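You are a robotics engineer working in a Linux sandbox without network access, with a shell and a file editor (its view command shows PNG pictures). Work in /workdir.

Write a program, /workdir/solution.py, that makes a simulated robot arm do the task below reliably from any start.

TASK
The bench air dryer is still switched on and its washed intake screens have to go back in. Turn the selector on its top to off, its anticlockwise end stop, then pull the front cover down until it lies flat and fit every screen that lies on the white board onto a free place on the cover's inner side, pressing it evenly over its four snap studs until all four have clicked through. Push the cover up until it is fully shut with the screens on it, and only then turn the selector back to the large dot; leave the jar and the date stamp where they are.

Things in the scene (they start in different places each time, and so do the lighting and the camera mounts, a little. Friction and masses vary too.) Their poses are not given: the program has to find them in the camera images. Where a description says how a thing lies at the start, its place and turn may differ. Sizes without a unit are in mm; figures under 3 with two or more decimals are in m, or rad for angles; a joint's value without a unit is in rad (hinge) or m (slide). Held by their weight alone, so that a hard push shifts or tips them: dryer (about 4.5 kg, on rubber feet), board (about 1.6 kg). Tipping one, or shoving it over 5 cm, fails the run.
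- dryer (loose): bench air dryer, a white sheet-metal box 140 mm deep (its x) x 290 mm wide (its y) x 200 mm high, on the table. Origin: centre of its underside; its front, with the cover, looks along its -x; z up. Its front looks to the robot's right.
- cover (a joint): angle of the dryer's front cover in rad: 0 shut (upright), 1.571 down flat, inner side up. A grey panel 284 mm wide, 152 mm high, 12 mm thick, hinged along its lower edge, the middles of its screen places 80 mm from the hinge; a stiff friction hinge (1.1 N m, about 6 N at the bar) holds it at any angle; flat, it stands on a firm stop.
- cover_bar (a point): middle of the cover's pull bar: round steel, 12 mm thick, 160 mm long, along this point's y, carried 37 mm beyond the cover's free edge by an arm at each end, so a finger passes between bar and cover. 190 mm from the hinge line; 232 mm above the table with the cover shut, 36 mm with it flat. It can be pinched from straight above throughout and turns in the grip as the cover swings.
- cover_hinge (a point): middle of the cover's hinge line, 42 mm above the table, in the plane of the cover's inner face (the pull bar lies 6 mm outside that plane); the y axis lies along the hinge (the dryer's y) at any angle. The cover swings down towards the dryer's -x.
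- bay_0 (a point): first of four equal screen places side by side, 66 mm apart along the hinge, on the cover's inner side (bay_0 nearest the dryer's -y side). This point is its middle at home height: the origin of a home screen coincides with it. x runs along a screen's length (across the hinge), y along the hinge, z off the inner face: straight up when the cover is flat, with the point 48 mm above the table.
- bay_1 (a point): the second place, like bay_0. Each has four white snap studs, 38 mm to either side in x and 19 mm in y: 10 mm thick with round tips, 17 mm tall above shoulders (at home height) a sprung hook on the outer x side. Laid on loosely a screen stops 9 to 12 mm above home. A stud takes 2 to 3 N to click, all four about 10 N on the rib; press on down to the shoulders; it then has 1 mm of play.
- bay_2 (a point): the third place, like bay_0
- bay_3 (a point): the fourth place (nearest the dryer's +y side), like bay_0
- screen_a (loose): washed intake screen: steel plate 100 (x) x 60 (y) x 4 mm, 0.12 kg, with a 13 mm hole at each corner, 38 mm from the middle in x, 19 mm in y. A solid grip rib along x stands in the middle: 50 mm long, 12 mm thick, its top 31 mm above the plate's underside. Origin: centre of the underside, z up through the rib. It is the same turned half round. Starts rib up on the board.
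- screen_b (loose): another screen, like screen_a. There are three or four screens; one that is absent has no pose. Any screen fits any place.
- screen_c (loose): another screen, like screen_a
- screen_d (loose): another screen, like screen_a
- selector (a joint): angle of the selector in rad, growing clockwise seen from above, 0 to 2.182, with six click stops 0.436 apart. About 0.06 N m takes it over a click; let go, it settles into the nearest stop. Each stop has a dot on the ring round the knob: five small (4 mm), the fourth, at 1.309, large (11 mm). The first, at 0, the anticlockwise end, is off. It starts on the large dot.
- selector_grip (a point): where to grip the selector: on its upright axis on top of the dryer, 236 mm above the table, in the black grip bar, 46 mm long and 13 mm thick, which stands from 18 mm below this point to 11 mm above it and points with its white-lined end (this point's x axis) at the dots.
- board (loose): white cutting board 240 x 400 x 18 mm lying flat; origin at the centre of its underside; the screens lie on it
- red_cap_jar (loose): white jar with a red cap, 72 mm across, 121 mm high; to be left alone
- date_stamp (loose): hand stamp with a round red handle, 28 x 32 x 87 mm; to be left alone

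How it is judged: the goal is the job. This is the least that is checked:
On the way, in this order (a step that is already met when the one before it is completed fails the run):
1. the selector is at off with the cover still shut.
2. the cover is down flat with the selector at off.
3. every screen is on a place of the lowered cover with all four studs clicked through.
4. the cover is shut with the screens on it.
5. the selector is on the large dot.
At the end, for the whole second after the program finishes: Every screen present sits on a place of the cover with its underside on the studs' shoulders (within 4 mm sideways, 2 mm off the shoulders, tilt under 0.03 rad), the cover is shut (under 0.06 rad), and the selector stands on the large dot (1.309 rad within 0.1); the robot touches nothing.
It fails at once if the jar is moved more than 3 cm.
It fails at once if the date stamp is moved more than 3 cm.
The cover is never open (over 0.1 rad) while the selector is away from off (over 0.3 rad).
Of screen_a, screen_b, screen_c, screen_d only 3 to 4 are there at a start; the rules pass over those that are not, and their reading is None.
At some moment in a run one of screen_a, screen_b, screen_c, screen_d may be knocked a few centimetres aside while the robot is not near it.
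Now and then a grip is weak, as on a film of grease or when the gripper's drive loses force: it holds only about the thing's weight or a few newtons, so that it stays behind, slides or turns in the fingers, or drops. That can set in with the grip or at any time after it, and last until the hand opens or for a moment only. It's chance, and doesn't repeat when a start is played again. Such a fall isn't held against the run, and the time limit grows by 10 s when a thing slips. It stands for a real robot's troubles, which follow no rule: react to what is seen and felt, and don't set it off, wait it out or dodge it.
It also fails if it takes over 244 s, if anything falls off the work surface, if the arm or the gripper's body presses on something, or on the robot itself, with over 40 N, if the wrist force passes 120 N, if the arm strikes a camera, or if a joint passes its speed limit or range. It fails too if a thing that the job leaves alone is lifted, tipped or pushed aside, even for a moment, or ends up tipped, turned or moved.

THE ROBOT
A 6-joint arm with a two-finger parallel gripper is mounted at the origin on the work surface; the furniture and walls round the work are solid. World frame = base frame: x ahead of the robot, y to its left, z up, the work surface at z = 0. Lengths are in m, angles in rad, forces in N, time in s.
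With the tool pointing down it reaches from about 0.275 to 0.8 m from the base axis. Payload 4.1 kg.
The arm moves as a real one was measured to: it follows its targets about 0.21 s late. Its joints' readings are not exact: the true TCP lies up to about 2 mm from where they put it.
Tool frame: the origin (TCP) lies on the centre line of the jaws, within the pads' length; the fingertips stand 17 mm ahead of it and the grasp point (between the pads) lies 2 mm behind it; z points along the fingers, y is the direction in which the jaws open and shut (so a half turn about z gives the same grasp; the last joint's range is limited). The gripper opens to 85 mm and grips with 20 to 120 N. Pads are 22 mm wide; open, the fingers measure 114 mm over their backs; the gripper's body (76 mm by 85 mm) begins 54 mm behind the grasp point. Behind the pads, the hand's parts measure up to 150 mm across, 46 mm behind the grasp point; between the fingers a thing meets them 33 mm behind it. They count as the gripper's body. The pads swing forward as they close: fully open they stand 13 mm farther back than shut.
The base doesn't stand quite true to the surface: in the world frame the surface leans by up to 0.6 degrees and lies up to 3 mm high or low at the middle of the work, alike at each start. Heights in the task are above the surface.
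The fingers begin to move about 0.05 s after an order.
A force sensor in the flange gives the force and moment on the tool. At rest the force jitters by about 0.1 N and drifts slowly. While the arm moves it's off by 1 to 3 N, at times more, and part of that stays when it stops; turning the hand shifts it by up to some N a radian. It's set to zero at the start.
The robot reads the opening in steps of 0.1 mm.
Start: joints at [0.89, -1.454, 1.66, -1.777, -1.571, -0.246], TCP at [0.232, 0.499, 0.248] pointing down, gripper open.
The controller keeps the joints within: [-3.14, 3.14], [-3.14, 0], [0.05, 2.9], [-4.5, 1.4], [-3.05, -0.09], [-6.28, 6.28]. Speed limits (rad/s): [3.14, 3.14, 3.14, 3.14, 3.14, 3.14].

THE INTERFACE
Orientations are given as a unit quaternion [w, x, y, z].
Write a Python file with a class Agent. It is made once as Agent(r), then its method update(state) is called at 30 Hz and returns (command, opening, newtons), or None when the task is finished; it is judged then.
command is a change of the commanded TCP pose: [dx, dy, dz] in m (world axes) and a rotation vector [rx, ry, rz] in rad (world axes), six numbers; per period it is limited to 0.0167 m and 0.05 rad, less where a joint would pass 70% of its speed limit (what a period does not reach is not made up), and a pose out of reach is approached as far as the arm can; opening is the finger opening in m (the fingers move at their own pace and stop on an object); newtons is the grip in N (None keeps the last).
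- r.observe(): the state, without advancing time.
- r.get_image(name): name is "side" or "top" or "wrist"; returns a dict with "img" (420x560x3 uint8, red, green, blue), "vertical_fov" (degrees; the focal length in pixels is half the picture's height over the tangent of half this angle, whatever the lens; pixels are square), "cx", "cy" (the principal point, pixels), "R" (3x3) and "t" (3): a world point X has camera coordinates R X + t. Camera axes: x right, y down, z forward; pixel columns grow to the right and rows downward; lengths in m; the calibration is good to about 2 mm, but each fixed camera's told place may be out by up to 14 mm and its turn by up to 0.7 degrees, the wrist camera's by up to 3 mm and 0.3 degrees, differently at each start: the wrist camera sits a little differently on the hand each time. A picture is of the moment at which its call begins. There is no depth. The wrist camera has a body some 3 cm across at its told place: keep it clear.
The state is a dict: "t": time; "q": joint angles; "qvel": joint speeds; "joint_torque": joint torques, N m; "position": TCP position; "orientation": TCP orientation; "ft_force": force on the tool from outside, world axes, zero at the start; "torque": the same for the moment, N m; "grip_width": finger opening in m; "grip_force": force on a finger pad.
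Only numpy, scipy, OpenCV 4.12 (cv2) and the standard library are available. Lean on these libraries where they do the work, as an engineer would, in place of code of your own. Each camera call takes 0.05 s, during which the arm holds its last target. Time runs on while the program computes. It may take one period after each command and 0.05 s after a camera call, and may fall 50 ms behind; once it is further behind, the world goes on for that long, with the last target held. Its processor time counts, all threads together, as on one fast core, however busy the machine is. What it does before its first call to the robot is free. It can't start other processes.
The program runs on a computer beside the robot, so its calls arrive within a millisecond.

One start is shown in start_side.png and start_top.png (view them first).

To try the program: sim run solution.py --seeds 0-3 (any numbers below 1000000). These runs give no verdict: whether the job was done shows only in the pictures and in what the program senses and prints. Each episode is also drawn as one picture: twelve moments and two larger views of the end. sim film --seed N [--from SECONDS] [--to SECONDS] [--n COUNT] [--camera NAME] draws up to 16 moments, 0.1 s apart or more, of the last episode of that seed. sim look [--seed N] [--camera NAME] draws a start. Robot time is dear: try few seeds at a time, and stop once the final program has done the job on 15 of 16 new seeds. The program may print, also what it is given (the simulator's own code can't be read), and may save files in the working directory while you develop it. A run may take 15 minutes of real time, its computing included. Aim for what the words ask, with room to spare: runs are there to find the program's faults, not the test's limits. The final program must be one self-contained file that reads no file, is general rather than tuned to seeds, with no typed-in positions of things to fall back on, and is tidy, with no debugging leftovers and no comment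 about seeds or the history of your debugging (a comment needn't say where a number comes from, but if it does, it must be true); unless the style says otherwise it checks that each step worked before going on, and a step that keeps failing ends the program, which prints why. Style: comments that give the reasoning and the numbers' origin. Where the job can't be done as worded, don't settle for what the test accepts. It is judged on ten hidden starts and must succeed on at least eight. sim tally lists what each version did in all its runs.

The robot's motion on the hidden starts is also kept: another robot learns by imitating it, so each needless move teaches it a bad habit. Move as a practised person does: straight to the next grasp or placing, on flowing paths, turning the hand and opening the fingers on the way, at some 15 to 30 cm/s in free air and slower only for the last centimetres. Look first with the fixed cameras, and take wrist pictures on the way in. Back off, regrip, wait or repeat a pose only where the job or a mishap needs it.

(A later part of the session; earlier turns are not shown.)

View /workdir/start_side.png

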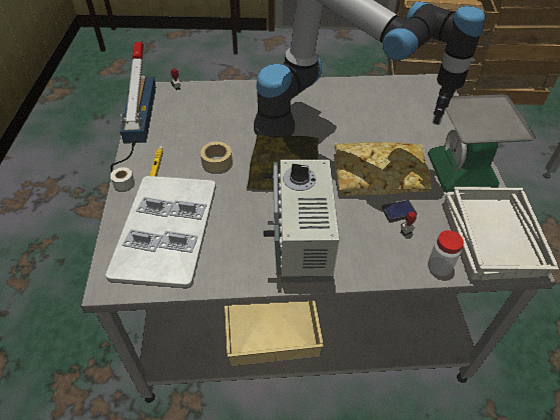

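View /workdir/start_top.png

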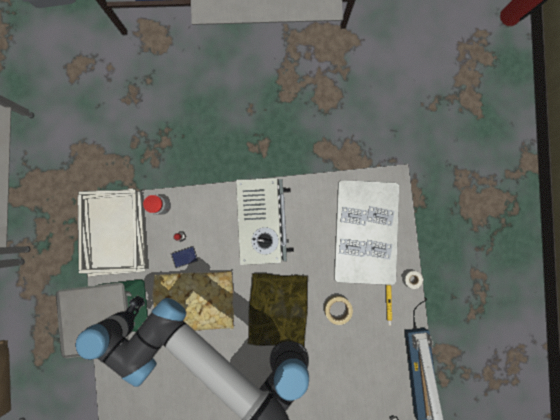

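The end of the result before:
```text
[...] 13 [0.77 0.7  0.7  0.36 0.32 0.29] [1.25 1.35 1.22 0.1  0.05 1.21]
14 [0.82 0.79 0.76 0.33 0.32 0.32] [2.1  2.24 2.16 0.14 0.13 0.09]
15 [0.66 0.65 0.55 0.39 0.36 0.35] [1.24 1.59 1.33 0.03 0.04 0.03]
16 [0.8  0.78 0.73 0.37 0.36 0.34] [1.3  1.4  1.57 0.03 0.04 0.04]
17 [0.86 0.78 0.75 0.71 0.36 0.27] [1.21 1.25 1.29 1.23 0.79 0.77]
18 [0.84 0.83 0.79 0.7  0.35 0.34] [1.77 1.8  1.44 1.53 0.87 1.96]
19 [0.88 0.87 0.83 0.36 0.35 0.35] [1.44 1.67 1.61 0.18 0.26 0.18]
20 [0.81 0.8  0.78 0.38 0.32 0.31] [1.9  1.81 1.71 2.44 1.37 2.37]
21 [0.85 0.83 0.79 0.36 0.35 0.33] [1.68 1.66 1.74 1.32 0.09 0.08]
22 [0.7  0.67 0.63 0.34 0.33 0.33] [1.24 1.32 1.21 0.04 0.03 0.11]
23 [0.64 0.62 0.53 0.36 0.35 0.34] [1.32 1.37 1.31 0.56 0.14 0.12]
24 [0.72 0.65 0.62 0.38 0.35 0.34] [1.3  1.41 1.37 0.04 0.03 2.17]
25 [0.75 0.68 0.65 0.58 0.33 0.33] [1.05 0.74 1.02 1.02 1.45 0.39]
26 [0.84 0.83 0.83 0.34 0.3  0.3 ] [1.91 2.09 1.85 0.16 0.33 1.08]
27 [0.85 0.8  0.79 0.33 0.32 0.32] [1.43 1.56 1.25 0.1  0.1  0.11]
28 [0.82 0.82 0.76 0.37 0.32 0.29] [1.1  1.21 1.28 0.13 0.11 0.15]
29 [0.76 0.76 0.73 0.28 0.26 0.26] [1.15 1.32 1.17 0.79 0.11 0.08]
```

```bash
cd /workdir; cat > p2.py <<'E'

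# ---------------------------------------------------------------------------- arm

DOWN = pose(turn=(np.pi, 0, 0))  # turns a frame with z up into a tool pointing down
FAST, NEAR, SLOW, CREEP = 0.28, 0.12, 0.05, 0.007  # m/s
ACCELERATION, BRAKING = 1.1, 0.7  # m/s^2
# Turns are timed as travel at this radius, which keeps FAST under the limit of 0.05 rad a period.
WEIGHTS = np.array([1, 1, 1, 0.2, 0.2, 0.2])
# Giving way, in m/s per N. A gripped part is some 10 N/mm stiff (measured) and the arm is 0.21 s
# late; at this rate a side load dies away in half a second without ringing.
GIVE = 0.22e-3


def coordinates(tool):
    """A tool pose as x, y, z, tilt about x and y, and yaw."""
    axis = np.cross((0, 0, -1), tool[:3, 2])
    tilt = axis / np.sinc(tilt_of(tool @ DOWN) / np.pi)
    yaw = yaw_of(pose(turn=-tilt) @ tool)
    # One fixed branch of yaw, cut where the job never points: the wrist does not wind up.
    return np.r_[tool[:3, 3], tilt[:2], (yaw + 4.2) % (2 * np.pi) - 4.2]


def tool_pose(c):
    return pose(*c[:3], (c[3], c[4], 0)) @ pose(turn=(0, 0, c[5])) @ DOWN


class Arm:
    """Follows a route of blended waypoints in the background, and gives way to forces if told to."""

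    def __init__(self):
        self.target = None
        self.velocity = np.zeros(6)
        self.route = []
        self.opening, self.newtons = 0.085, 25
        self.soft = np.zeros((3, 3))  # projects on the directions in which the hand gives way
        self.given = np.zeros(3)
        self.guard, self.bumped = None, False
        self.bias = 0j
        self.zero = np.zeros(3)
        self.readings = []

    def read(self, state):
        self.time, self.width = state["t"], state["grip_width"]
        self.tool = measured_tool(state)
        self.at = coordinates(self.tool)
        if self.target is None:
            self.target, self.sent, self.start_yaw = self.at.copy(), self.at.copy(), self.at[5]
        drift = self.bias * self.turned()
        self.readings = self.readings[-3:] + [state["ft_force"] - np.array([drift.real, drift.imag, 0])]
        self.force = self.readings[-1] - self.zero
        if self.guard and norm(self.force) > self.guard:
            self.halt()
            self.guard, self.bumped = None, True

    def turned(self):
        return np.exp(1j * self.at[5]) - np.exp(1j * self.start_yaw)

    def learn_bias(self):
        """The sensor has an offset of some 10 N that turns with the hand (measured). One reading
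        in free air, well turned from the start, gives it."""
        if self.bias == 0 and abs(self.turned()) > 1:
            self.bias = complex(*np.mean(self.readings, axis=0)[:2]) / self.turned()
            self.readings = [np.array([0, 0, self.readings[-1][2]])]

    def tare(self, guard=None):
        """Zero the force; with a guard (N), the arm halts at a larger one and sets bumped."""
        self.zero = np.mean(self.readings, axis=0)
        self.force = self.readings[-1] - self.zero
        self.guard, self.bumped = guard, False

    def stiffen(self):
        self.target[:3] += self.given
        self.given, self.soft, self.guard = np.zeros(3), np.zeros((3, 3)), None

    def halt(self):
        """Stay where the hand is now, which takes back the lead that the target has."""
        self.target = self.at - np.r_[self.given, 0, 0, 0]
        self.route, self.velocity = [], np.zeros(6)

    def go(self, *legs):
        """Replace the route. A leg is (tool pose, speed) or (tool pose, speed, blend radius)."""
        self.route = []
        self.then(*legs)

    def then(self, *legs):
        self.route += [(coordinates(leg[0]), leg[1], leg[2] if len(leg) > 2 else 0.004) for leg in legs]

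    def distance(self, tool):
        return norm((coordinates(tool) - self.at) * WEIGHTS)

    def follow(self):
        while len(self.route) > 1 and norm((self.route[0][0] - self.target) * WEIGHTS) < self.route[0][2]:
            self.route.pop(0)
        goal, speed, blend = self.route[0]
        error = (goal - self.target) * WEIGHTS
        ahead = distance = norm(error)
        for (a, _, blend), (b, next_speed, _) in zip(self.route, self.route[1:]):
            corner = min(next_speed, np.sqrt(1.5 * ACCELERATION * blend))
            speed = min(speed, np.sqrt(corner ** 2 + 2 * BRAKING * max(ahead - blend, 0)))
            ahead += norm((b - a) * WEIGHTS)
        if ahead < 0.5 * MM and norm(self.velocity) < 0.04:
            self.target, self.route, self.velocity = self.route[-1][0].copy(), [], np.zeros(6)
            return
        speed = min(speed, np.sqrt(2 * BRAKING * ahead), 0.5 * ahead / DT)
        change = error / max(distance, 1e-9) * speed - self.velocity
        self.velocity = self.velocity + change * min(1, ACCELERATION * DT / max(norm(change), 1e-9))
        self.target = self.target + self.velocity / WEIGHTS * DT

    def command(self):
        if self.route:
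            self.follow()
        load = self.soft @ self.force
        excess = max(0, 1 - 1.5 / max(norm(load), 1e-9))  # under 1.5 N may be the sensor's error
        self.given = np.clip(self.given + GIVE * DT * excess * load, -0.02, 0.02)
        step = self.target + np.r_[self.given, 0, 0, 0] - self.sent
        # Keep within a period's limits, so that nothing sent is cut off and lost.
        step /= max(1, norm(step[:3]) / 0.016, norm(step[3:]) / 0.048)
        turn = (tool_pose(self.sent + step) @ inverse(tool_pose(self.sent)))[:3, :3]
        self.sent = self.sent + step
        return [*step[:3], *Rotation.from_matrix(turn).as_rotvec()], self.opening, self.newtons


def measured_tool(state):
    return pose(*state["position"], Rotation.from_quat(state["orientation"], scalar_first=True).as_rotvec())


# ---------------------------------------------------------------------------- the job

ATTEMPTS = 4
JAWS_OPEN = 0.034  # 11 mm beside a rib or bar, and narrow enough for the gap behind the bar
EMPTY = 0.007  # jaws closer than this hold none of the 12 to 13 mm thick grips
KNOB_HEIGHT = 0.240  # of the TCP: fingertips 5 mm above the foot of the selector's grip bar
OVER_DRYER = 0.282  # of the TCP: fingertips 18 mm above the selector
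RIB_HEIGHT = 0.027  # of the TCP above a screen's underside: fingertips 6 mm above the plate
CARRY = 0.122  # of the TCP: a carried screen passes 16 mm above the ribs of fitted ones
PRESS = 17  # N: well over the 10 N of four studs, well under what moves the dryer
BOARD_TOP = 0.018


def footprint(T, x, y, size_x, size_y):
    """A rectangle (mm) in the frame T, in the form OpenCV takes."""
    return tuple(apply(T, (x * MM, y * MM, 0))[:2] / MM), (size_x, size_y), np.degrees(yaw_of(T))


def overlap(these, those):
    return any(cv2.rotatedRectangleIntersection(a, b)[0] != cv2.INTERSECT_NONE for a in these for b in those)


def corners(xs, ys, zs):
    return np.array([(x, y, z) for x in xs for y in ys for z in zs]) * MM


class Agent:
    """The job is written as generators: each yield is one control period."""

    def __init__(self, r):
        self.r = r
        self.arm = Arm()
        self.mount_error = np.zeros(3)  # of the wrist camera, in the tool frame
        self.side_error = np.zeros(3)  # of places seen by the side camera
        self.dryer = self.hinge = self.board = None
        self.selector, self.cover = LARGE_DOT, 0.0  # angles as last seen
        self.screens = []  # poses of those still to be fitted
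        self.fitted = []  # numbers of the places taken
        self.job = self.run()

    def update(self, state):
        self.arm.read(state)
        try:
            next(self.job)
        except StopIteration:
            return None
        except Failed as reason:
            print(f"Giving up at {state['t']:.1f} s: {reason}")
            return None
        return self.arm.command()

    def run(self):
        yield from self.start()
        yield from self.turn_selector(0.0, meanwhile=self.survey)
        yield from self.open_cover()
        yield from self.fit_screens()
        yield from self.shut_cover()
        yield from self.turn_selector(LARGE_DOT)
        yield from self.arrive()
        print(f"Done at {self.arm.time:.1f} s: {len(self.fitted)} screens fitted, cover shut, dryer on.")

    # ---- waiting and gripping

    def until(self, condition, timeout=8.0):
        end = self.arm.time + timeout
        while not condition() and self.arm.time < end:
            yield

    def arrive(self, within=1.5 * MM):
        arm = self.arm
        yield from self.until(lambda: not arm.route, 20)
        yield from self.until(lambda: norm((arm.sent - arm.at) * WEIGHTS) < within, 0.5)

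    def grip(self, newtons):
        """Close on a grip, letting it centre the hand; True if something is between the pads."""
        arm = self.arm
        arm.opening, arm.newtons, arm.soft, arm.guard = 0.0, newtons, np.eye(3), None
        widths = [np.inf] * 3
        while widths[-3] - arm.width > 0.4 * MM or (arm.width > 0.02 and len(widths) < 25):
            widths.append(arm.width)
            yield
        return EMPTY < arm.width < 0.018

    def release(self, height):
        """Let go and start to back out along the fingers, up to the given height."""
        arm = self.arm
        arm.stiffen()
        arm.opening = JAWS_OPEN
        yield from self.until(lambda: arm.width > 0.017, 0.6)
        here = tool_pose(arm.target)
        arm.go((here @ pose(z=-max(height - here[2, 3], 0.01)), FAST, 0.015))

    def reach(self, grasp):
        """Come in along the fingers, slowly for the last 12 mm; False if something is in the way."""
        arm = self.arm
        arm.go((grasp @ pose(z=-0.035), FAST, 0.012), (grasp @ pose(z=-0.012), NEAR), (grasp, SLOW))
        yield from self.until(lambda: arm.distance(grasp) < 0.04)
        arm.tare(guard=14)
        yield from self.arrive(2.5 * MM)
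        return not arm.bumped

    def level(self, T, height, turn=0.0):
        """The tool pointing straight down over the frame T, at a height above the table."""
        return flat_pose(*T[:2, 3], self.dryer[2, 3] + height, yaw_of(T) + turn) @ DOWN

    # ---- looking

    def look(self):
        """A wrist picture, corrected for the mount, with the hand's own parts left out."""
        tool = measured_tool(self.r.observe())
        view = View(self.r.get_image("wrist"))
        view.tool = tool
        view.eye = view.eye - tool[:3, :3] @ self.mount_error
        half = self.arm.width / 2 / MM
        tip = 18 - 13 * (half / 42.5) ** 2  # the pads swing back as they open
        for s in (-1, 1):
            view.hide(apply(tool, corners((-12, 12), (s * (half - 1), s * (half + 12)), (tip, tip - 40))))
            view.hide(apply(tool, np.vstack([corners((-18, 18), (s * half, s * (half + 22)), (tip - 38,)),
                                             corners((-20, 20), (s * 15, s * 75), (-55,))])))
        return view

    def start(self):
        """Find the dryer from above, set off towards it, and find the screens on the way."""
        arm = self.arm
        # The open pads are at a known place on the hand, so they show how the camera sits.
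        pads, agree = View(self.r.get_image("wrist")).fit(
            PADS, arm.tool, (4, 4, 4, 0.01, 0.01, 0.01), (6, 3, 1.5, 1))
        if agree > 0.4:
            self.mount_error = (inverse(arm.tool) @ pads)[:3, 3]
        # The search covers the arm's reach ahead; the dryer's front looks to the right.
        yaws = np.pi / 2 + np.radians(np.arange(-42, 43, 3))
        top = View(self.r.get_image("top"))
        (score, dryer), = yield from top.search(DRYER_ROUGH, (0.5, 0), 0.4, 0.004, yaws)
        if score < 0.45:
            raise Failed("the top camera does not show the dryer")
        self.dryer = top.fit(DRYER_FINE, dryer, (10, 10, 0.1, 0.1, 0.1, 50), (5, 3))[0]
        arm.opening = 0.045
        hover = self.knob_grasp(0.33)
        # Rise as the flight begins: at the start the fingertips are lower than the selector.
        climb = tool_pose(0.8 * arm.at + 0.2 * coordinates(hover))
        climb[2, 3] = 0.31
        arm.go((climb, FAST, 0.06), (hover, FAST, 0.03), (self.knob_grasp(0.31), NEAR))

        side = View(self.r.get_image("side"))
        yaws = yaw_of(self.dryer) + np.radians(np.arange(-6, 7, 2))
        (_, dryer_from_side), = yield from side.search(DRYER_ROUGH, self.dryer[:2, 3], 0.07, 0.002, yaws)
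        (score, self.board), = yield from side.search(
            BOARD, apply(self.dryer, (-0.4, 0, 0)), 0.3, 0.006, np.radians(np.arange(0, 180, 3)))
        if score < 0.45:
            raise Failed("the side camera does not show the board")
        yield from self.survey(side)

        for within in (0.08, 0.03, 0.01):
            yield from self.until(lambda: arm.distance(hover) < within or not arm.route)
            view = self.look()
            (_, dryer), = yield from view.search(DRYER_ROUGH, self.dryer[:2, 3], 0.05, 0.002, yaws)
            if self.see_dryer(view, dryer):
                break
        else:
            raise Failed("the wrist camera does not show the dryer")
        # The dryer, seen by both, ties the side camera to the more exact wrist camera.
        self.side_error = dryer_from_side[:3, 3] - self.dryer[:3, 3]
        self.board, *self.screens = (pose(*-self.side_error) @ T for T in [self.board, *self.screens])

    def see_dryer(self, view, guess=None):
        guess = self.dryer if guess is None else guess
        dryer, agree = view.fit(DRYER_FINE, guess, (5, 5, 3, 4, 4, 25), (5, 2.5, 1.5))
        if agree > 0.5:
            self.dryer = flat_pose(*dryer[:3, 3], yaw_of(dryer))
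            self.dryer[:3, 3] += (dryer[:3, 2] - (0, 0, 1)) * 0.2  # keeps the top where it was seen
            self.hinge = self.dryer @ pose(*HINGE)
        return agree > 0.5

    def survey(self, side=None):
        """Update the list of screens on the board from the side camera."""
        side = side or View(self.r.get_image("side"))
        side.eye = side.eye - self.side_error
        peaks = yield from side.search(SCREEN, self.board[:2, 3], 0.2, 0.002, np.radians(np.arange(0, 180, 4)),
                                       self.board[2, 3] + BOARD_TOP, count=6)
        found = []
        for score, T in peaks:  # measured: screens score over 0.52, other things on the board under 0.42
            x, y, _ = abs(apply(inverse(self.board), T[:3, 3]))
            plates = [footprint(S, 0, 0, 88, 48) for S in found + [self.bay(i) for i in self.fitted]]
            if score > 0.45 and x < 0.12 and y < 0.2 and not overlap([footprint(T, 0, 0, 88, 48)], plates):
                found.append(T)
        # Any that the arm hides just now are kept as they were last seen.
        hidden = sorted(self.screens, key=lambda S: -min((apart(S, T) for T in found), default=0))
        self.screens = (found + hidden)[:max(len(found), len(self.screens))][:4 - len(self.fitted)]

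    # ---- selector

    def knob(self, angle):
        return self.dryer @ flat_pose(KNOB[0] * MM, KNOB[1] * MM, 0, OFF_HEADING - angle)

    def knob_grasp(self, height=KNOB_HEIGHT, angle=None):
        """With the camera behind the pointer, off leaves the hand almost turned for the pull bar."""
        return self.level(self.knob(self.selector if angle is None else angle), height, np.pi)

    def see_selector(self, view):
        """The click stop that the white line points at, or None if it is not to be seen."""
        self.see_dryer(view)
        yaws = yaw_of(self.knob(0)) - np.arange(-0.1, 2.3, 0.04)
        knob = self.knob(0)
        (score, T), = yield from view.search(POINTER, knob[:2, 3], 0.003, 0.0005, yaws, knob[2, 3])
        return 0.4363 * round(-yaw_of(inverse(knob) @ T) / 0.4363) if score > 0.5 else None

    def turn_selector(self, goal, meanwhile=None):
        arm = self.arm
        for _ in range(ATTEMPTS):
            hover = self.knob_grasp(OVER_DRYER)
            arm.go(*self.rising(OVER_DRYER - 0.01), (hover, FAST, 0.012), (self.knob_grasp(0.27), NEAR))
            yield from self.until(lambda: arm.distance(hover) < 0.025 or not arm.route)
            self.see_dryer(self.look())
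            if (yield from self.reach(self.knob_grasp())):
                arm.learn_bias()
                arm.tare()
                if (yield from self.grip(20)):
                    # Off is turned 0.02 rad further, onto the end stop.
                    arm.go((self.knob_grasp(angle=goal or -0.02), 0.22))
                    if meanwhile:
                        yield from meanwhile()
                    yield from self.arrive(4 * MM)
            yield from self.release(OVER_DRYER)
            yield from self.until(lambda: arm.at[2] > self.dryer[2, 3] + KNOB_HEIGHT + 0.006)
            seen = yield from self.see_selector(self.look())
            if seen is None:
                yield from self.arrive()
                seen = yield from self.see_selector(self.look())
            if seen is not None:
                self.selector = seen
                if abs(seen - goal) < 0.1:
                    return
            print(f"The selector is not at {goal:.2f} rad; turning it again.")
        raise Failed(f"the selector cannot be brought to {goal:.2f} rad")

    def rising(self, height):
        """The leg that takes the hand straight up to a height first, if it is lower."""
        top = tool_pose(self.arm.target)
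        if top[2, 3] > self.dryer[2, 3] + height - 0.005:
            return []
        top[2, 3] = self.dryer[2, 3] + height + 0.01
        return [(top, FAST, 0.02)]

    # ---- cover

    def cover_frame(self, angle):
        return self.hinge @ pose(turn=(0, FLAT - angle, 0))

    def bay(self, i):
        return self.hinge @ pose(-0.080, BAY_Y[i] * MM, 0.006)

    def bar_grasp(self, angle, above):
        """Jaws across the bar, camera away from the base, TCP the given height above the bar."""
        return flat_pose(*apply(self.cover_frame(angle), BAR) + (0, 0, above), yaw_of(self.hinge) - np.pi / 2) @ DOWN

    def cover_model(self, view, T):
        eye = view.eye_in(T)
        free = [marks for i, marks in enumerate(BAY_MARKS) if i not in self.fitted]
        return np.vstack([PANEL, pull_bar(eye)] + (free + [stud_tips(eye)] if eye[2] > 30 else []))

    def see_cover(self, view, expected):
        """Measure the cover's angle, which should be within 0.4 rad of the expected one."""
        best = (-1, expected)
        for i, angle in enumerate(np.arange(max(expected - 0.4, 0), min(expected + 0.4, FLAT + 0.01), 0.015)):
            T = self.cover_frame(angle)
            slope = view.slopes(np.vstack([PANEL, pull_bar(view.eye_in(T))]), T, np.linspace(-1.5, 1.5, 5) * MM)[1]
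            best = max(best, (np.tanh(abs(slope).max(axis=1) / 0.06).sum() / max(len(slope), 50), angle))
            if i % 20 == 19:
                yield
        T = self.cover_frame(best[1])
        T, agree = view.fit(self.cover_model(view, T), T, (2, 2, 2, 4, 60, 6), (4, 2, 1.2), signed=False)
        x, _, z = (inverse(self.hinge) @ T)[:3, 0]
        self.cover = FLAT - np.arctan2(-z, x)
        return agree

    def swing(self, goal, above):
        """Carry the gripped bar along its arc until the stop is felt. Returns "stop", "blocked"
        (resistance short of the stop) or "slipped"; self.cover is where the hand got to."""
        arm = self.arm
        radius, sign = norm(BAR), np.sign(goal - self.cover)
        angle, speed = self.cover, 0.0
        while True:
            x, _, z = apply(inverse(self.hinge), arm.at[:3] - (0, 0, above))
            around = np.arctan2(-x, z)
            self.cover = around - BAR[2] / BAR[0]
            tangent = self.hinge[:3, :3] @ (-np.cos(around), 0, -np.sin(around))
            arm.soft = np.eye(3) - np.outer(tangent, tangent)  # the hinge decides the path
            push = -sign * arm.force @ tangent
            left = sign * (goal - self.cover) * radius
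            if arm.width < EMPTY or left < -0.012:
                outcome = "slipped"
                break
            if push > (13 if left < 0.01 else 22):  # the hinge's own friction takes about 6 N
                outcome = "stop" if left < 0.01 else "blocked"
                break
            to_go = sign * (goal - angle) * radius
            speed = min(speed + 0.5 * DT, 0.18, np.sqrt(0.015 ** 2 + 0.7 * max(to_go - 0.001, 0)))
            angle += sign * speed * DT / radius
            arm.target = coordinates(self.bar_grasp(angle, above))
            yield
        arm.halt()
        return outcome

    def move_cover(self, goal, above):
        """Grip the bar and swing the cover to goal, regripping after a slip. The hand ends clear
        of the bar. False if something blocks the way down; the cover is then put back up."""
        arm = self.arm
        for _ in range(ATTEMPTS):
            hover = self.bar_grasp(self.cover, 0.05)
            clear = OVER_DRYER - 0.01 if self.cover < 0.8 else CARRY - 0.01
            via = self.rising(clear) if apart(hover, arm.tool) > 0.03 else []
            arm.go(*via, (hover, FAST, 0.015), (self.bar_grasp(self.cover, 0.038), NEAR))
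            yield from self.until(lambda: arm.distance(hover) < 0.025 or not arm.route)
            if self.cover < 0.3:
                self.see_dryer(self.look())
            outcome = "missed"
            if (yield from self.reach(self.bar_grasp(self.cover, above))):
                arm.tare()
                if (yield from self.grip(30)):
                    outcome = yield from self.swing(goal, above)
                    if outcome == "blocked" and goal == FLAT:
                        yield from self.swing(0.0, above)
            leave = arm.at[2] + 0.025
            yield from self.release(max(leave + 0.025, CARRY))
            yield from self.until(lambda: arm.at[2] > leave - 0.015)
            view = self.look()
            if self.cover < 0.3:
                self.see_dryer(view)
            yield from self.see_cover(view, self.cover)
            if abs(self.cover - goal) < 0.035:
                self.cover = goal
                return True
            print(f"The cover stands at {self.cover:.2f} rad, not {goal:.2f} ({outcome}).")
            if outcome == "blocked" and goal == FLAT and self.cover < 0.1:
                return False
        raise Failed(f"the cover cannot be brought to {goal:.2f} rad")

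    def flat_cover(self, margin):
        """What the flat cover takes up of the table: panel, and bar with its arms."""
        return [footprint(self.hinge, -76, 0, 152 + 2 * margin, 284 + 2 * margin),
                footprint(self.hinge, -174, 0, 44 + 2 * margin, 172 + 2 * margin)]

    def in_the_way(self, S):
        """A plate fits under the flat cover, 30 mm up, but its rib does not; nor may it lie under
        one of the cover's feet (measured). The fingers need room at the bar and at the rib too."""
        finger = footprint(self.hinge, -208, 0, 40, 40)
        feet = [footprint(self.hinge, -132, y, 24, 24) for y in (-105, 105)]
        rib, fingers = footprint(S, 0, 0, 50, 12), footprint(S, 0, 0, 24, 64)
        return overlap([rib, fingers], self.flat_cover(6) + [finger]) or overlap([footprint(S, 0, 0, 100, 60)], feet)

    def open_cover(self):
        for _ in range(3):
            for _ in range(2 * ATTEMPTS):
                blocking = [S for S in self.screens if self.in_the_way(S)]
                if not blocking:
                    break
                yield from self.set_aside(blocking[0])
            else:
                raise Failed("the screens cannot be cleared out of the cover's way")
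            # The bar is held 10 mm from the fingertips, which end 4 mm above any plate below.
            if (yield from self.move_cover(FLAT, 0.007)):
                return
            yield from self.survey()
        raise Failed("something keeps the cover from coming down")

    def shut_cover(self):
        # The board is bare now, so the bar can be taken deeper, against pulling out.
        yield from self.move_cover(0.0, 0.004)

    # ---- screens

    def facing(self, S):
        """A screen is the same turned half round: take the pose whose x points away from the
        dryer. The tool's x follows it, which keeps the wrist camera clear of the dryer."""
        return S if S[:3, 0] @ self.dryer[:3, 0] < 0 else S @ pose(turn=(0, 0, np.pi))

    def locate(self, view, guess):
        """The screen that lies on the board near guess (it may have been knocked), or None."""
        yaws = yaw_of(guess) + np.radians(np.arange(-40, 41, 4))
        (score, S), = yield from view.search(SCREEN, guess[:2, 3], 0.05, 0.0015, yaws, guess[2, 3])
        S, agree = view.fit(SCREEN, S, (4, 4, 2, 4, 4, 60), (3, 2, 1.2))
        return S if score > 0.4 and agree > 0.45 else None

    def hunt(self, near):
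        """Find a screen that may lie at any height and turn, from above the point near."""
        raise Failed("hunt")
        yield

    def travel(self, goal):
        """The legs to a pose over the board or the flat cover, round the cover if that is shut."""
        if self.cover > 1:
            return [*self.rising(CARRY - 0.01), (goal, FAST, 0.03)]
        x, y, z = apply(inverse(self.dryer), self.arm.target[:3])
        if x < -0.14:
            return [*self.rising(CARRY - 0.01), (goal, FAST, 0.03)]
        out = flat_pose(*apply(self.dryer, (-0.17, y, OVER_DRYER)), yaw_of(goal)) @ DOWN
        return [*self.rising(OVER_DRYER - 0.01), (out, FAST, 0.04), (goal, FAST, 0.03)]

    def pick(self, guess):
        """Grip the screen expected at guess; returns its pose, or None if there is none."""
        arm = self.arm
        self.screens = [S for S in self.screens if S is not guess]
        for _ in range(ATTEMPTS):
            arm.opening = JAWS_OPEN
            # From 150 mm up the whole screen shows ahead of the fingertips.
            hover = self.level(self.facing(guess), max(0.15, guess[2, 3] + 0.09))
            arm.go(*self.travel(hover), (raised(hover, -0.045), NEAR))
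            yield from self.until(lambda: (apart(arm.tool, hover) < 0.035 and arm.distance(hover) < 0.05)
                                  or not arm.route)
            S = yield from self.locate(self.look(), guess)
            if S is None:
                S = yield from self.hunt(guess)
            if S is None:
                return None
            S = self.facing(S)
            if tilt_of(S) < 0.06:
                S = flat_pose(*S[:3, 3], yaw_of(S))
            if (yield from self.reach(S @ pose(z=RIB_HEIGHT) @ DOWN)):
                arm.tare()
                if (yield from self.grip(50)):
                    arm.stiffen()
                    return S
            print("The grip on a screen missed; looking again.")
            yield from self.release(CARRY)
            guess = S
        raise Failed("a screen cannot be gripped")

    def lift(self, S, height):
        """The legs that lift the gripped screen, first drawing it out if it lies under the cover."""
        here = tool_pose(self.arm.target)
        legs = []
        if self.cover > 1 and S[2, 3] < self.hinge[2, 3] - 0.015:
            step, out = pose(*-0.004 * self.dryer[:3, 0]), np.eye(4)
            while overlap([footprint(out @ S, 0, 0, 100, 60)], self.flat_cover(3)):
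                out = step @ out
            if out[:3, 3].any():
                legs = [(raised(here, 0.003), SLOW, 0.002), (raised(out @ here, 0.003), NEAR, 0.003)]
                here = out @ here
        return legs + [(raised(here, 0.012), NEAR, 0.008), (self.level(here @ DOWN, height), FAST, 0.025)]

    def set_aside(self, guess):
        """Move a screen to the nearest place on the board that is out of the cover's way."""
        arm = self.arm
        S = yield from self.pick(guess)
        if S is None:
            return
        spots = [self.facing(self.board @ pose(x, y, BOARD_TOP))
                 for x in np.arange(-0.06, 0.061, 0.02) for y in np.arange(-0.16, 0.161, 0.02)]
        taken = [footprint(T, 0, 0, 116, 80) for T in self.screens] + self.flat_cover(12)
        spots = [T for T in spots if 0.32 < norm(T[:2, 3]) < 0.76 and not self.in_the_way(T)
                 and not overlap([footprint(T, 0, 0, 100, 60)], taken)]
        if not spots:
            raise Failed("the board has no room for a screen that lies in the cover's way")
        spot = min(spots, key=lambda T: apart(T, S))
        spot[2, 3] = S[2, 3]
        down = spot @ pose(z=RIB_HEIGHT) @ DOWN
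        # 50 mm up, the plate passes over the ribs of the others.
        arm.go(*self.lift(S, 0.095), (raised(down, 0.05), FAST, 0.02), (raised(down, 0.008), NEAR),
               (raised(down, -0.004), 0.02))
        yield from self.until(lambda: arm.distance(down) < 0.035 and apart(arm.tool, down) < 0.02
                              or arm.width < EMPTY)
        arm.tare(guard=5)
        yield from self.until(lambda: not arm.route or arm.width < EMPTY)
        if arm.width < EMPTY:
            spot = yield from self.dropped()
        else:
            yield from self.release(CARRY)
        self.screens.append(spot)

    def dropped(self):
        """The screen has left the fingers: stop and see where it lies."""
        print("A screen has slipped out of the fingers.")
        where = self.arm.tool @ DOWN
        self.arm.stiffen()
        self.arm.go()
        self.arm.opening = JAWS_OPEN
        S = yield from self.hunt(where)
        if S is None:
            raise Failed("the dropped screen is not to be found rib up")
        return S

    def see_held(self, view):
        """The held screen's pose in the tool frame. The pads leave it free to slide and to turn
        only in their own plane."""
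        fits = []
        for slid in (0, 0.007, 0.014):
            T, agree = view.fit(np.vstack([SCREEN, WINDOWS]), view.tool @ DOWN @ pose(z=-RIB_HEIGHT - slid),
                                (3, 1, 3, 3, 40, 6), (3, 2, 1.2), signed=False)
            fits.append((agree, inverse(view.tool) @ T))
            if agree > 0.6:
                break
        return max(fits, key=lambda fit: fit[0])

    def see_places(self, view):
        """Refine the pose of the flat cover."""
        T, agree = view.fit(self.cover_model(view, self.hinge), self.hinge, (3, 3, 2, 4, 8, 8), (3.5, 2, 1.2))
        if agree > 0.4:
            middle = pose(-0.080)
            self.hinge = flat_pose(*(T @ middle)[:3, 3], yaw_of(T)) @ inverse(middle)
        return agree > 0.4

    def seat(self, i, held):
        """The tool pose that puts the held screen home on place i."""
        bay = self.facing(self.bay(i))
        tool = bay @ inverse(held)
        if tilt_of(tool @ DOWN) < 0.04:  # within what the picture can tell: stay upright
            tool = flat_pose(0, 0, 0, yaw_of(tool)) @ DOWN
            tool[:3, 3] = bay[:3, 3] - tool[:3, :3] @ held[:3, 3]
        return tool

    def press(self, home):
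        """Lower the screen over the studs and press it home; True if it got there."""
        arm = self.arm

        def above():
            return arm.at[2] - home[2, 3]

        # Line up 4 mm over the studs' tips, which stand 17 mm above home.
        arm.go((raised(home, 0.021), NEAR))
        yield from self.until(lambda: above() < 0.030 and apart(arm.tool, home) < 1.2 * MM and len(arm.route) < 2, 2)
        arm.tare()
        arm.soft = np.diag([1.0, 1.0, 0.0])  # the round tips steer the holes
        arm.go((raised(home, 0.002), 0.03), (raised(home, -0.025), CREEP))
        arm.route[0] = (*arm.route[0][:2], 0.001)
        while arm.route and arm.width > EMPTY:
            if arm.force[2] > PRESS:
                arm.halt()
                break
            yield
        return above() < 0.004

    def fit_screen(self, S):
        """Carry the gripped screen to the nearest free place and press it on."""
        arm = self.arm
        i = min((i for i in range(4) if i not in self.fitted), key=lambda i: apart(self.bay(i), S))
        held = DOWN @ pose(z=-RIB_HEIGHT)
        legs = self.lift(S, CARRY)
        for _ in range(ATTEMPTS):
            hover = self.level(self.facing(self.bay(i)), CARRY)
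            arm.go(*legs, (hover, FAST, 0.02), (raised(hover, -0.012), NEAR))
            yield from self.until(lambda: arm.distance(hover) < 0.025 or not arm.route or arm.width < EMPTY)
            if arm.width < EMPTY:
                break
            view = self.look()
            agree, seen = self.see_held(view)
            if agree > 0.35:
                held = seen
            view.hide(apply(view.tool @ held, corners((-52, 52), (-32, 32), (0, 4))))
            self.see_places(view)
            yield
            home = yield from self.press(self.seat(i, held))
            if arm.width < EMPTY:
                break
            if home:
                yield from self.release(CARRY + 0.015)
                self.fitted.append(i)
                return
            print("The screen did not go home; lifting it to line up again.")
            arm.stiffen()
            legs = [(raised(tool_pose(arm.target), 0.02), SLOW)]
        else:
            raise Failed("a screen does not go onto its studs")
        self.screens.append((yield from self.dropped()))

    def fit_screens(self):
        for _ in range(4 + 2 * ATTEMPTS):
            if not self.screens:
                yield from self.survey()
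            if not self.screens:
                break
            # The farthest first, which makes room to draw out any that lie under the bar.
            S = yield from self.pick(min(self.screens, key=lambda S: S[:3, 3] @ self.dryer[:3, 0]))
            if S is not None:
                yield from self.fit_screen(S)
        else:
            raise Failed("the screens keep going astray")
        if len(self.fitted) < 3:
            raise Failed(f"only {len(self.fitted)} screens were found")
E
cat > dev.py <<'E'

import pickle as _p, os as _os
_A=Agent; _fit=View.fit; _search=View.search
_T=[0]
def _six(T): return np.round(np.r_[T[:3,3],Rotation.from_matrix(T[:3,:3]).as_rotvec()]*1000,1).tolist()
import sys as _s
_L=[]
def _f(self,model,T,*a,**k):
    o=_fit(self,model,T,*a,**k);_L.append('%.2f fit %s %s d=%s agree %.2f'%(_T[0],_s._getframe(1).f_code.co_name,_six(o[0])[:3],_six(inverse(T)@o[0]),o[1]));return o
def _se(self,*a,**k):
    n=_s._getframe(1).f_code.co_name
    o=yield from _search(self,*a,**k);_L.append('%.2f search %s %s'%(_T[0],n,[(round(float(s),2),_six(T)[:3]) for s,T in o]));return o
View.fit=_f;View.search=_se
class _R:
    def __init__(s,r): s.r=r;s.ims={}
    def observe(s): return s.r.observe()
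    def get_image(s,n):
        st=s.r.observe();c=s.r.get_image(n);s.ims['%s%.2f'%(n[0],st['t'])]=dict(c,st=st,fn=_s._getframe(2).f_code.co_name);return c
class Agent(_A):
    def __init__(s,r): super().__init__(_R(r));s.log=[];s.ph=None
    def update(s,st):
        _T[0]=st['t']
        try: o=super().update(st)
        except Exception:
            import traceback;traceback.print_exc(file=_s.stdout);o=None
        g=s.job;names=[]
        while g is not None and getattr(g,'gi_frame',None): names.append(g.gi_code.co_name);g=g.gi_yieldfrom
        ph='/'.join(n for n in names[1:] if n not in('until','search','_se','arrive'))
        if ph!=s.ph: s.ph=ph;_L.append('%.2f == %s  at %s F %s w %.1f cover %.3f'%(st['t'],ph,np.round(s.arm.at*1000,1).tolist(),np.round(s.arm.force,1).tolist(),s.arm.width*1000,s.cover))
        if o is not None and 'inject' in globals(): o=inject(s,st,o,ph)
        s.log.append((dict(st,ft_force=s.arm.force,ph=ph),s.arm.sent[[0,1,2,5]].copy(),s.arm.opening))
        if o is None or st['t']>240:
            for n in('wrist','side'): s.r.get_image(n)
            key=None;e=next(c for k,c in s.r.ims.items() if k[0]=='t')
            key='r%d'%(int(abs(e['t'][0])*1e7)%100000)
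            _p.dump((s.log,s.r.ims),open('/workdir/d/%s.pkl'%key,'wb'));open('/workdir/d/%s.txt'%key,'w').write('\n'.join(_L)+'\n');print('KEY',key)
            return None
        return o
E
cat > mk.sh <<'E'
cat p1.py p2.py > solution.py; cat solution.py dev.py $1 > run.py
E
sh mk.sh; sim run run.py --seeds 3
```

```text
seed 3: ran (44.45 s)
  peaks (forces smoothed over 0.04 s; joint_speed as a share of its limit): {'wrist_N': 32.97, 'joint_speed': 0.46}
  printed:
    Done at 43.0 s: 3 screens fitted, cover shut, dryer on.
    KEY r10097
seed 3 drawn, picture: /workdir/pics/film_45_3.png
1 run
```

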